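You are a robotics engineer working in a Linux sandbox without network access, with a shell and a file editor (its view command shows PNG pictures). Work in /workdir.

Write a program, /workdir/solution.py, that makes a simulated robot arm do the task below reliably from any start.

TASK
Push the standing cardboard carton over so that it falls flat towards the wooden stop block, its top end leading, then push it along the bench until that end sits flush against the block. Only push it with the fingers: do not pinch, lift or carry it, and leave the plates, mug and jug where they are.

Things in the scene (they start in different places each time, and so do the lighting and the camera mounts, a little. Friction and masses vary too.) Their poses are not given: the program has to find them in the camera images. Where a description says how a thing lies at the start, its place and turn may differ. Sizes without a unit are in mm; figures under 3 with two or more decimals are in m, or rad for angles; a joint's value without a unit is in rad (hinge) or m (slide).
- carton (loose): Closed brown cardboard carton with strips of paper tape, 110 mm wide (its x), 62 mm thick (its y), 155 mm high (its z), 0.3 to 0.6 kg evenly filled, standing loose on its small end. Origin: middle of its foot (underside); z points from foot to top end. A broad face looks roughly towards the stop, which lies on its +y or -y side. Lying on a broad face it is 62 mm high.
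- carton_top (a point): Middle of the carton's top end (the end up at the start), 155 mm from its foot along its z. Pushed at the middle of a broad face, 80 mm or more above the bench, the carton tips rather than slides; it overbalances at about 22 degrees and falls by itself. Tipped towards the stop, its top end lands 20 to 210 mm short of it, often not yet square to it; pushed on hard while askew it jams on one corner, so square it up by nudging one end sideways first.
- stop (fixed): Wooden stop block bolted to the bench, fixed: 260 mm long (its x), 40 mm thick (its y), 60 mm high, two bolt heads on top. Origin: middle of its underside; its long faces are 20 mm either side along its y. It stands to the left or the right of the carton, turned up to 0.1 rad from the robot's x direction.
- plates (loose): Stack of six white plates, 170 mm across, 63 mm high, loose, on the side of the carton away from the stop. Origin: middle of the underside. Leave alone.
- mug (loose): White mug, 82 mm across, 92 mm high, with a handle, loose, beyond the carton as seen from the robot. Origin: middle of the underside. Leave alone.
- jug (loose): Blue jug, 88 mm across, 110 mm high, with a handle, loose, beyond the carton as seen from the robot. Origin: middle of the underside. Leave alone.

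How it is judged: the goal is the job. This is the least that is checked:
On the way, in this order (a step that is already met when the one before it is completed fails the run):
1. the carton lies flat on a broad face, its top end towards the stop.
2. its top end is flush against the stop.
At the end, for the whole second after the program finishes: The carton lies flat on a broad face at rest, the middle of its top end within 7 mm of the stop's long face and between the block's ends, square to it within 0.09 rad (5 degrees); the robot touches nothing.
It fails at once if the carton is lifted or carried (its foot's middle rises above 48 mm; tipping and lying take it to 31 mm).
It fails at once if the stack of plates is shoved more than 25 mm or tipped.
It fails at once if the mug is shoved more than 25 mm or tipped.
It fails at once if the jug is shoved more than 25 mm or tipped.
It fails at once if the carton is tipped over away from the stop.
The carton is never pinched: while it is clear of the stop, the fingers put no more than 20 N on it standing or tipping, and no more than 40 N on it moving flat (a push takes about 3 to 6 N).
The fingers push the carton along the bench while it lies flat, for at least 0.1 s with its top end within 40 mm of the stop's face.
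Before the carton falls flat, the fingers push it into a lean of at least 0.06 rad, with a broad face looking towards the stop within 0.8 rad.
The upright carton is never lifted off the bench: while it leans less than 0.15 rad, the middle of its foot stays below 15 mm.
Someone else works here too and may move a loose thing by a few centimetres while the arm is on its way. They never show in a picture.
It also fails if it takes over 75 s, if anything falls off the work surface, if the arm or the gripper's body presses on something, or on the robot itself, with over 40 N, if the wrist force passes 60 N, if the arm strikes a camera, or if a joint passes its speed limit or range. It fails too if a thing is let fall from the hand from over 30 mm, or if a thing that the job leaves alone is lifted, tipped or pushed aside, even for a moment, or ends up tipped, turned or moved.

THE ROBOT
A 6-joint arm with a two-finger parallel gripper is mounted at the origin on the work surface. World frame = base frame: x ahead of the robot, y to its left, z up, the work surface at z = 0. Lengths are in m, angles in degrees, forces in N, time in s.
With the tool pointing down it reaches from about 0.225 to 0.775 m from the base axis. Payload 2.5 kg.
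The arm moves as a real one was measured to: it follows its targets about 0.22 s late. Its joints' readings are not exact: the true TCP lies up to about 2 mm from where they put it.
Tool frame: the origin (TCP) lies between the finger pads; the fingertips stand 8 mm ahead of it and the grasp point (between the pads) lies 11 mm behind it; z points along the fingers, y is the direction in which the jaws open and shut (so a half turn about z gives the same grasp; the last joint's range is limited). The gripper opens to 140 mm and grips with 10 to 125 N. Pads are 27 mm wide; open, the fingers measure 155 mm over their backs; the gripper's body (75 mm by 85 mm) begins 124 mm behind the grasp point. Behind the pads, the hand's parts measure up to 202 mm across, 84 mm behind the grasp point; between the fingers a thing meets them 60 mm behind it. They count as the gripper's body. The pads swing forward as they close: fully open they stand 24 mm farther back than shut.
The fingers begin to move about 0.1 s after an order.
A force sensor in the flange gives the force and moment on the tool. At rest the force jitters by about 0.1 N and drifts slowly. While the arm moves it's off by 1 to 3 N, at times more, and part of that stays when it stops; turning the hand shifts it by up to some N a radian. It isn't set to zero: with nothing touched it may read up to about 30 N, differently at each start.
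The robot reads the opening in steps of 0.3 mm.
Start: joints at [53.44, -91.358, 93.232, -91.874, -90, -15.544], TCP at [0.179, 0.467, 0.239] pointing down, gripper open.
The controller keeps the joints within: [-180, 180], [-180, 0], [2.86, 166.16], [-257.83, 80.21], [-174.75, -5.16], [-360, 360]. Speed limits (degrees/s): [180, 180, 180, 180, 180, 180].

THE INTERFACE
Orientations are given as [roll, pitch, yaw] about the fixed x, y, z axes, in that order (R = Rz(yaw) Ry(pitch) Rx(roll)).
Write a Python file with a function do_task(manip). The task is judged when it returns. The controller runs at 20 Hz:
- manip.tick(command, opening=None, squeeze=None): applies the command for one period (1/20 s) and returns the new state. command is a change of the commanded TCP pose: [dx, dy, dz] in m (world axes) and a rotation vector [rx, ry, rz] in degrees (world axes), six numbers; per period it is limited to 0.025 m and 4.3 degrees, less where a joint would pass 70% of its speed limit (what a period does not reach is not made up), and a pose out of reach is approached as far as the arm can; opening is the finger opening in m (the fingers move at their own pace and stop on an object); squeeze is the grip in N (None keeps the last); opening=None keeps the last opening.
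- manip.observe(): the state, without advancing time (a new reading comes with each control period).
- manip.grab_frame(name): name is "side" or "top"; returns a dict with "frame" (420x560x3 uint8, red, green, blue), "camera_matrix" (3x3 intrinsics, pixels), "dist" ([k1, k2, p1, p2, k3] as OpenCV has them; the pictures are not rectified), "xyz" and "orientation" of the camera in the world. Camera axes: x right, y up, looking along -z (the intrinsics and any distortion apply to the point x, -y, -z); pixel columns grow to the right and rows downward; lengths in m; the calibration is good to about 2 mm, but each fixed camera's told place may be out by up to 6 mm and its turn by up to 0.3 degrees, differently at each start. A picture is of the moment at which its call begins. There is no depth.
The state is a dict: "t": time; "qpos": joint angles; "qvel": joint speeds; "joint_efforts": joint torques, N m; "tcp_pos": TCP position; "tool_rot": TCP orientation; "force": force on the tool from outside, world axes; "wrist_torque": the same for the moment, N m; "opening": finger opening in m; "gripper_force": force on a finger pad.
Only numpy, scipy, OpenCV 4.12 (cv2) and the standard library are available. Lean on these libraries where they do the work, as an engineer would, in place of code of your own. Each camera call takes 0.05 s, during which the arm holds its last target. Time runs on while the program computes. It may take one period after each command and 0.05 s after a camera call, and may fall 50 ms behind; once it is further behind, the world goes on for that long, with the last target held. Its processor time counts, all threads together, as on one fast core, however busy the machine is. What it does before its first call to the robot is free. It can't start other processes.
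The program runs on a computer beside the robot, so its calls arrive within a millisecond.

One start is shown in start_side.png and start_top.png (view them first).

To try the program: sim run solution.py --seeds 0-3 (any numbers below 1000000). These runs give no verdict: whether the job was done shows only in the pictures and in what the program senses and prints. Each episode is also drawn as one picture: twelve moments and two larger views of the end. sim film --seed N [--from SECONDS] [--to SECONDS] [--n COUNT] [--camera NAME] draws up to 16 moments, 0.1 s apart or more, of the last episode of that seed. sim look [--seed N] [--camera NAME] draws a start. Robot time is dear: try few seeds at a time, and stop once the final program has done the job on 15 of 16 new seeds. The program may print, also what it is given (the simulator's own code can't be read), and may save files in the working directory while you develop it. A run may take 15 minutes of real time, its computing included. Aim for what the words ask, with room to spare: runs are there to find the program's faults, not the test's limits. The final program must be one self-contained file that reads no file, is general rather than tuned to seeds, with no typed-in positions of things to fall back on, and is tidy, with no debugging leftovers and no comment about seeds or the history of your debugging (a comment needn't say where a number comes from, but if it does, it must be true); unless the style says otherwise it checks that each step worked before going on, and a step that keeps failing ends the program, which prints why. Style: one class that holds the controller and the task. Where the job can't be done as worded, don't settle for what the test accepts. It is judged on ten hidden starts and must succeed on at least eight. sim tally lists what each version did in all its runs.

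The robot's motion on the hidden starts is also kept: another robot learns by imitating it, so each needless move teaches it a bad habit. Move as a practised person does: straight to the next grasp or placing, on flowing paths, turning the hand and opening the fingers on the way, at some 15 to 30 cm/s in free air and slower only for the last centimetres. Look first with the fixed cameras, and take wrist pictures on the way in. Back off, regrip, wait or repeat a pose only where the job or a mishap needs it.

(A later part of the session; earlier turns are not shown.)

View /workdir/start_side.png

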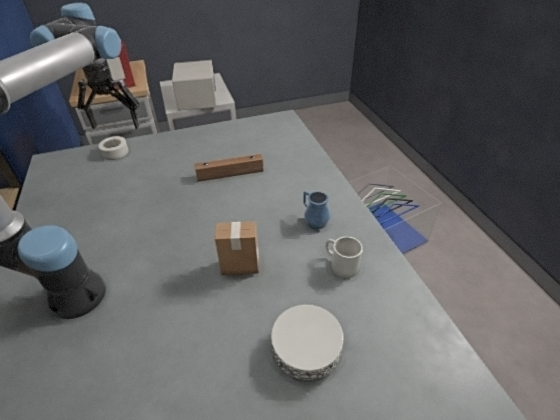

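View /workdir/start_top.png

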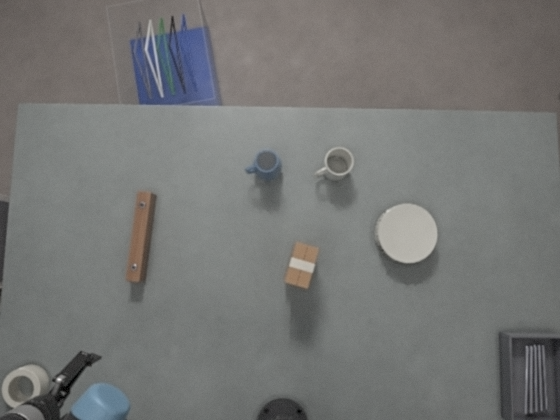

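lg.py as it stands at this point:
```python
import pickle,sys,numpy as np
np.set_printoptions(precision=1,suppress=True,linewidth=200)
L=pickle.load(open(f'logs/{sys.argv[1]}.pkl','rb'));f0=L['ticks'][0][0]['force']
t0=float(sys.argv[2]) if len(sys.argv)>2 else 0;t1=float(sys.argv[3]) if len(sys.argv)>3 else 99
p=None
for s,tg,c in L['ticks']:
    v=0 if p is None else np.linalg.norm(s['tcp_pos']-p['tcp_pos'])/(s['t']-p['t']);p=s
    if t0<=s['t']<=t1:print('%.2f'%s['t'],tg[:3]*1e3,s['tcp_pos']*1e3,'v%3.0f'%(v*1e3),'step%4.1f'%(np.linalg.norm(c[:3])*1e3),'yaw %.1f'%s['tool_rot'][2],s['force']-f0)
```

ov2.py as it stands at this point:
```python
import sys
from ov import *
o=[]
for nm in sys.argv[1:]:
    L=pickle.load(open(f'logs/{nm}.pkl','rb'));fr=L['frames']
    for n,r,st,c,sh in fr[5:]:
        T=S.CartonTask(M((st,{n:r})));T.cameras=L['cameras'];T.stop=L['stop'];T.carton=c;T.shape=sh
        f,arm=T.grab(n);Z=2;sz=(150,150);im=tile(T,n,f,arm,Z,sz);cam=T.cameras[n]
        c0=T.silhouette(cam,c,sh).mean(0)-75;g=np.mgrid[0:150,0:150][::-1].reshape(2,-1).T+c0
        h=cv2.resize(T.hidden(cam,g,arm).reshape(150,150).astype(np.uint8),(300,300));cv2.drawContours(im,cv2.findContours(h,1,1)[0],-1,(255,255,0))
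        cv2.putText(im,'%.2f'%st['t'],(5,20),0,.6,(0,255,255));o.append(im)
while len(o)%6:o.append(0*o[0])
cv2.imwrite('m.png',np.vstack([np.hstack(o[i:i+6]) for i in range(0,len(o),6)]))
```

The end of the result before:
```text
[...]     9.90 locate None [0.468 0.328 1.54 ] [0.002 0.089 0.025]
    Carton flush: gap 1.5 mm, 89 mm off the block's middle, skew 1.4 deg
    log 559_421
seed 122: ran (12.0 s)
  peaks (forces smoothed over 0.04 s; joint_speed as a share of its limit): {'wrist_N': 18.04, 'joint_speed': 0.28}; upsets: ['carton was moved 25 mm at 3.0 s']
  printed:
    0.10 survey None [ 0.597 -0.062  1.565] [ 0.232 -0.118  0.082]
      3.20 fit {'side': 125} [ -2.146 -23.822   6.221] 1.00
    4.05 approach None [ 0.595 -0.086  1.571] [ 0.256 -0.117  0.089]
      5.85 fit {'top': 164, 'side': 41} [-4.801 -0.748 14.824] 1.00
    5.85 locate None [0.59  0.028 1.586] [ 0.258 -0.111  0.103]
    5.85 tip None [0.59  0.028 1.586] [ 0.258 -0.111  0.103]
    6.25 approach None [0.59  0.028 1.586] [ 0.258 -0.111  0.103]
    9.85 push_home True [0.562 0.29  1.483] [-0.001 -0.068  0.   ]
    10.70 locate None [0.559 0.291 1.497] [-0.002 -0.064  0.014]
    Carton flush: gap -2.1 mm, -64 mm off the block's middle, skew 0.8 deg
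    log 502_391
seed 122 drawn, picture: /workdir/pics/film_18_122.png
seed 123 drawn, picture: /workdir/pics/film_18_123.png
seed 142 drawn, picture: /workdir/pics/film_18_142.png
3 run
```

```bash
cd /workdir; python3 lg.py 559_421 5.8 9.4; python3 lg.py 502_391 2.6 4.6; python3 ov2.py 559_421 502_391
```

View /workdir/m.png

View /workdir/pics/film_18_142.png

View /workdir/pics/film_15_145.png

```text
5.80 [544.6   8.8  29.7] [546.2   4.8  56.7] v160 step 7.6 yaw 112.0 [-1.8 -1.8  1.5]
5.90 [542.2  14.6  25.5] [544.8   8.2  41.5] v157 step10.2 yaw 112.3 [-2.  -1.7  0.4]
5.95 [538.4  23.7  23.3] [543.8  10.8  36. ] v123 step 3.8 yaw 112.5 [-1.1 -2.5  1.2]
6.00 [536.9  27.3  23.1] [542.3  14.3  31.8] v114 step 3.5 yaw 112.6 [-2.2 -2.1  1. ]
6.05 [535.6  30.5  23.1] [540.7  18.3  28.8] v104 step 3.5 yaw 112.7 [-1.8 -1.9  1.4]
6.10 [534.2  33.7  23.1] [539.1  22.1  26.8] v 92 step 3.5 yaw 112.7 [-1.6 -2.3  0.7]
6.15 [532.9  36.9  23.1] [537.6  25.8  25.5] v 84 step 3.5 yaw 112.8 [-1.5 -2.2  0.6]
6.20 [531.5  40.2  23.1] [536.1  29.4  24.7] v 78 step 2.8 yaw 112.8 [-2.2 -1.7  0.5]
6.25 [529.7  42.3  23.1] [534.6  32.7  24.1] v 74 step 3.1 yaw 112.8 [-1.4 -1.6  1.1]
6.30 [526.7  43.2  23.1] [533.   35.7  23.8] v 68 step 3.8 yaw 112.7 [ 0.2 -5.   1. ]
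6.35 [523.1  44.3  23.1] [531.3  38.   23.7] v 58 step 4.5 yaw 112.4 [ 0.4 -3.   2.4]
6.40 [518.8  45.7  23.1] [528.8  40.   23.5] v 63 step 4.7 yaw 111.9 [-0.4 -2.7  1.8]
6.45 [514.3  47.3  23.1] [525.8  41.8  23.5] v 69 step 4.7 yaw 111.1 [ 0.2 -2.3  2. ]
6.50 [509.9  48.9  23.1] [522.4  43.5  23.4] v 77 step 4.7 yaw 110.3 [-0.5 -2.6  2. ]
6.55 [505.5  50.6  23.1] [518.6  45.1  23.4] v 82 step 4.7 yaw 109.3 [-1.2 -3.1  2.1]
6.60 [501.1  52.4  23.1] [514.6  46.8  23.4] v 87 step 4.7 yaw 108.2 [-0.9 -2.9  2.7]
6.65 [496.7  54.3  23.1] [510.5  48.5  23.4] v 89 step 4.8 yaw 107.0 [-0.7 -2.5  1. ]
6.70 [492.4  56.4  23.1] [506.3  50.2  23.4] v 91 step 4.8 yaw 105.8 [-0.5 -1.9  1.2]
6.75 [488.2  58.5  23.1] [502.   52.1  23.5] v 93 step 4.8 yaw 104.6 [ 0.5 -3.9  1.5]
6.80 [484.   60.9  23.1] [497.8  54.   23.5] v 94 step 4.8 yaw 103.3 [ 0.2 -3.2  1.1]
6.85 [479.9  63.2  23.1] [493.5  56.1  23.5] v 94 step 4.8 yaw 102.1 [ 1.2 -2.6  1.7]
6.90 [475.8  65.8  23.1] [489.3  58.2  23.5] v 95 step 4.8 yaw 100.8 [ 1.3 -2.1  1.8]
6.95 [471.8  68.5  23.1] [485.2  60.5  23.5] v 95 step 4.8 yaw 99.6 [ 1.3 -3.3  1.2]
7.00 [467.9  71.3  23.1] [481.   63.   23.5] v 95 step 4.9 yaw 98.3 [ 1.3 -2.7  1.5]
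7.05 [464.   74.3  23.1] [477.   65.5  23.5] v 96 step 4.9 yaw 97.1 [ 0.8 -2.6  1.9]
7.10 [460.3  77.4  23.1] [473.   68.2  23.5] v 96 step 4.9 yaw 95.8 [ 0.7 -3.2  2.4]
7.15 [456.6  80.8  23.1] [469.1  71.1  23.5] v 97 step 5.0 yaw 94.6 [-0.  -2.3  2.1]
7.20 [453.1  84.2  23.1] [465.3  74.   23.5] v 97 step 5.0 yaw 93.4 [ 0.1 -2.9  1.5]
7.25 [449.7  87.9  23.1] [461.5  77.2  23.5] v 98 step 5.1 yaw 92.1 [-0.4 -2.2  2.4]
7.30 [446.4  91.8  23.1] [457.9  80.5  23.4] v 98 step 5.1 yaw 90.9 [ 0.2 -1.9  2.3]
7.35 [443.2  95.8  23.1] [454.4  84.   23.4] v 99 step 5.2 yaw 89.7 [-0.2 -2.5  2.1]
7.40 [440.3 100.1  23.1] [451.   87.7  23.4] v100 step 5.3 yaw 88.6 [ 0.5 -2.3  2.4]
7.45 [437.5 104.6  23.1] [447.7  91.5  23.4] v101 step 5.4 yaw 87.4 [-0.7 -3.2  3.4]
7.50 [435.  109.4  23.1] [444.6  95.6  23.4] v102 step 5.5 yaw 86.3 [-0.9 -2.6  3.1]
7.55 [432.7 114.4  23.1] [441.7  99.9  23.4] v104 step 5.6 yaw 85.2 [ 0.2 -2.7  2.4]
7.60 [430.7 119.6  23.1] [439.  104.4  23.4] v105 step 5.7 yaw 84.1 [-0.2 -2.5  2.9]
7.65 [429.  125.   23.1] [436.5 109.1  23.3] v107 step 5.9 yaw 83.1 [-0.1 -3.6  2.4]
7.70 [427.7 130.8  23.1] [434.2 114.1  23.3] v109 step 6.0 yaw 82.1 [-0.4 -4.1  3.2]
7.75 [426.8 136.8  23.1] [432.3 119.3  23.3] v111 step 6.2 yaw 81.2 [-0.6 -2.3  3.4]
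7.80 [426.4 142.9  23.1] [430.7 124.7  23.3] v113 step 6.3 yaw 80.3 [-1.2 -3.2  2.6]
7.85 [426.5 149.3  23.1] [429.5 130.4  23.2] v116 step 6.4 yaw 79.6 [-0.9 -3.1  2.5]
7.90 [427.2 155.6  23.1] [428.7 136.2  23.2] v118 step 6.5 yaw 78.9 [-1.9 -3.5  2.1]
7.95 [428.4 162.   23.1] [428.3 142.2  23.2] v120 step 6.5 yaw 78.4 [-1.3 -2.8  3.5]
8.00 [430.1 168.3  23.1] [428.5 148.3  23.2] v122 step 6.4 yaw 78.0 [-2.2 -3.4  3.1]
8.05 [432.3 174.3  23.1] [429.  154.5  23.2] v123 step 6.3 yaw 77.8 [-2.1 -2.9  1.6]
8.10 [434.8 180.1  23.1] [430.1 160.6  23.2] v124 step 6.2 yaw 77.7 [-1.7 -3.6  2.1]
8.15 [437.7 185.6  23.1] [431.6 166.6  23.2] v124 step 6.0 yaw 77.8 [-1.8 -2.7  1.9]
8.20 [440.8 190.7  23.1] [433.6 172.4  23.2] v123 step 5.9 yaw 78.0 [-1.8 -1.8  1.5]
8.25 [444.1 195.5  23.1] [435.9 178.   23.2] v122 step 5.7 yaw 78.4 [-1.7 -1.6  1.8]
8.30 [447.5 200.1  23.1] [438.4 183.4  23.2] v120 step 5.6 yaw 78.9 [-1.3 -0.3 -0. ]
8.35 [451.  204.5  23.1] [441.3 188.5  23.3] v118 step 5.5 yaw 79.5 [-1.3 -1.2  0.1]
8.40 [454.6 208.7  23.1] [444.3 193.5  23.3] v115 step 5.4 yaw 80.3 [-0.4 -2.2 -0.4]
8.45 [458.1 212.7  23.1] [447.5 198.1  23.3] v114 step 5.3 yaw 81.1 [-1.  -1.8  0.4]
8.50 [461.7 216.6  23.1] [450.9 202.6  23.3] v112 step 4.5 yaw 82.0 [-1.3 -1.7  0.4]
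8.55 [464.9 219.8  23.1] [454.3 206.9  23.3] v109 step 3.3 yaw 82.9 [-1.  -1.4  0.6]
8.60 [467.2 222.2  23.1] [457.6 210.8  23.3] v102 step 2.6 yaw 83.8 [-1.8 -1.6  0.8]
8.65 [467.6 224.8  23.1] [460.5 214.3  23.3] v 92 step 2.3 yaw 84.7 [-0.9 -2.7 -0.6]
8.70 [467.8 227.1  23.1] [462.8 217.6  23.2] v 80 step 1.8 yaw 85.3 [-2.  -2.7  0.3]
8.75 [467.9 228.9  23.1] [464.5 220.5  23.2] v 68 step 1.4 yaw 85.8 [-1.  -2.3  1.3]
8.80 [467.9 230.2  23.1] [465.7 223.1  23.2] v 57 step 1.1 yaw 86.2 [-1.9 -2.8  1.8]
8.85 [468.  231.3  23.1] [466.5 225.3  23.1] v 48 step 0.8 yaw 86.4 [-1.  -2.6  1.1]
8.90 [468.  232.1  23.1] [467.1 227.2  23.2] v 39 step 0.6 yaw 86.5 [-1.5 -2.5  1.7]
8.95 [468.1 232.7  23.1] [467.4 228.7  23.2] v 32 step 0.6 yaw 86.6 [-2.  -2.9  2.7]
9.00 [468.1 233.3  23.1] [467.7 229.4  23. ] v 14 step 0.6 yaw 86.7 [ -7.  -15.3   9.9]
9.05 [468.2 233.9  23.1] [467.8 229.7  22.9] v  8 step 4.6 yaw 86.7 [-11.1 -22.9  15.1]
9.10 [467.7 229.4  23. ] [467.9 229.8  22.9] v  2 step 1.5 yaw 86.7 [-11.9 -23.   15.9]
9.15 [467.6 227.9  23. ] [467.8 229.5  23. ] v  6 step 3.0 yaw 86.7 [ -9.7 -17.6  12.1]
9.20 [467.4 224.9  23. ] [467.8 229.   23. ] v  9 step 4.5 yaw 86.7 [-6.2 -8.2  5.8]
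9.25 [467.2 220.4  23. ] [467.7 228.1  23.1] v 19 step 5.8 yaw 86.8 [-1.1  0.1  1.1]
9.30 [466.9 215.   25.2] [467.5 225.9  23.3] v 45 step 7.5 yaw 86.8 [-0.8  0.2  0.4]
9.35 [466.6 210.2  30.9] [467.2 222.6  24.1] v 67 step 9.0 yaw 86.8 [-1.   0.9  0.2]
9.40 [466.3 205.4  38.5] [466.9 218.8  26.2] v 87 step10.5 yaw 86.8 [-0.7  0.5  0.7]
2.60 [508.3  11.4 211. ] [493.   35.  212.9] v241 step24.5 yaw 84.5 [ 1.8 -0.7  0. ]
2.65 [522.2  -8.7 209.6] [499.1  26.1 212.3] v216 step12.7 yaw 84.8 [0.6 2.3 0.6]
2.70 [529.3 -19.2 208.9] [506.1  16.1 211.8] v246 step12.4 yaw 85.2 [ 1.   1.  -0.6]
2.75 [536.2 -29.4 208.2] [513.5   5.5 211.2] v259 step11.9 yaw 85.5 [ 0.5  0.4 -1. ]
2.85 [542.8 -39.3 207.5] [527.5 -15.2 209.7] v249 step22.0 yaw 86.2 [ 0.7 -0.6  0.3]
2.90 [554.9 -57.7 206.1] [533.5 -24.1 209. ] v216 step10.3 yaw 86.5 [-0.4  1.7  1.1]
2.95 [560.5 -66.3 205.5] [540.  -33.9 208.5] v236 step 9.8 yaw 86.8 [-0.4  2.2  0.5]
3.05 [565.7 -74.5 204.9] [552.4 -52.9 207. ] v227 step18.4 yaw 87.4 [ 1.1 -1.   0. ]
3.10 [575.4 -90.1 203.6] [557.5 -60.9 206.3] v192 step 8.7 yaw 87.7 [-0.3  0.6  0.1]
3.15 [579.8 -97.6 203. ] [563.  -69.5 205.7] v204 step 8.5 yaw 88.0 [ 0.3 -0.2 -0.1]
3.25 [ 584.1 -105.   202.4] [573.2 -86.1 204.3] v195 step17.4 yaw 88.5 [-0.1 -0.4 -0.2]
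3.30 [ 590.9 -121.   201.4] [577.3 -93.4 203.7] v167 step 8.5 yaw 88.6 [-0.3  1.2  0.3]
3.35 [ 592.9 -129.2  201.2] [ 581.5 -101.5  203.2] v183 step 8.5 yaw 88.8 [ 0.3  0.9 -0.5]
3.45 [ 594.2 -137.6  201.1] [ 588.1 -118.1  202.2] v179 step16.9 yaw 89.1 [-0.   1.5  0.3]
3.50 [ 595.  -154.5  200.9] [ 590.3 -125.6  201.8] v156 step 8.4 yaw 89.2 [-1.5  1.6 -0.3]
3.55 [ 595.  -162.4  198. ] [ 592.  -134.   201.4] v173 step 8.4 yaw 89.3 [0.3 0.6 0.4]
3.65 [ 595.1 -168.1  191.8] [ 594.  -150.3  198.1] v168 step16.8 yaw 89.6 [0.2 0.3 0.4]
3.70 [ 595.1 -171.6  175.4] [ 594.6 -156.5  195.1] v139 step 8.5 yaw 89.7 [0.4 0.2 3.2]
3.75 [ 595.1 -171.2  166.9] [ 594.9 -161.3  189.7] v145 step 8.5 yaw 89.8 [0.2 1.7 1.3]
3.85 [ 595.1 -170.   158.5] [ 595.1 -166.7  175.9] v148 step17.0 yaw 89.9 [-0.6  0.3  0.2]
3.90 [ 595.1 -165.6  142.1] [ 595.3 -167.8  169.1] v137 step 8.4 yaw 89.9 [ 0.4 -0.4  1.5]
3.95 [ 595.1 -161.7  134.7] [ 595.5 -167.4  161.3] v157 step 6.8 yaw 90.0 [ 1.3  0.3 -0.4]
4.05 [ 595.1 -157.1  129.7] [ 595.3 -163.6  146. ] v158 step 9.0 yaw 90.0 [ 0.6  0.3 -0.3]
4.10 [ 595.1 -148.8  126.2] [ 595.3 -161.   140.3] v124 step 5.0 yaw 90.0 [ 0.4 -0.  -1.4]
4.15 [ 595.1 -143.8  126.2] [ 595.2 -157.5  135.9] v114 step 5.0 yaw 90.0 [ 0.3  0.5 -0.6]
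4.20 [ 595.1 -138.8  126.2] [ 595.2 -153.3  132.6] v106 step 5.0 yaw 90.0 [ 0.2  0.7 -0.4]
4.25 [ 595.1 -133.8  126.2] [ 595.2 -148.8  130.3] v101 step 4.9 yaw 90.0 [ 0.4  0.7 -0.8]
4.30 [ 595.1 -129.   127. ] [ 595.2 -144.1  128.9] v 98 step 5.0 yaw 90.0 [-0.4  0.7 -0.6]
4.35 [ 595.1 -124.4  129.1] [ 595.2 -139.3  128.3] v 96 step 5.0 yaw 90.0 [ 0.1  0.3 -0.3]
4.40 [ 595.1 -119.8  130.9] [ 595.2 -134.6  128.4] v 95 step 5.0 yaw 90.0 [-0.4  0.7  0.1]
4.45 [ 595.1 -115.1  132.6] [ 595.2 -129.9  129.1] v 95 step 5.0 yaw 90.0 [-0.6  0.2  0.4]
4.50 [ 595.1 -110.3  134.2] [ 595.2 -125.4  130.1] v 93 step 5.0 yaw 90.0 [-0.1 -1.1  0.2]
4.55 [ 595.1 -105.5  135.6] [ 595.3 -120.7  131.4] v 96 step 5.0 yaw 90.0 [-1.  -2.1  0.5]
4.60 [ 595.1 -100.7  136.8] [ 595.3 -116.   132.8] v 98 step 5.0 yaw 90.0 [ 0.6 -2.   1.1]
```

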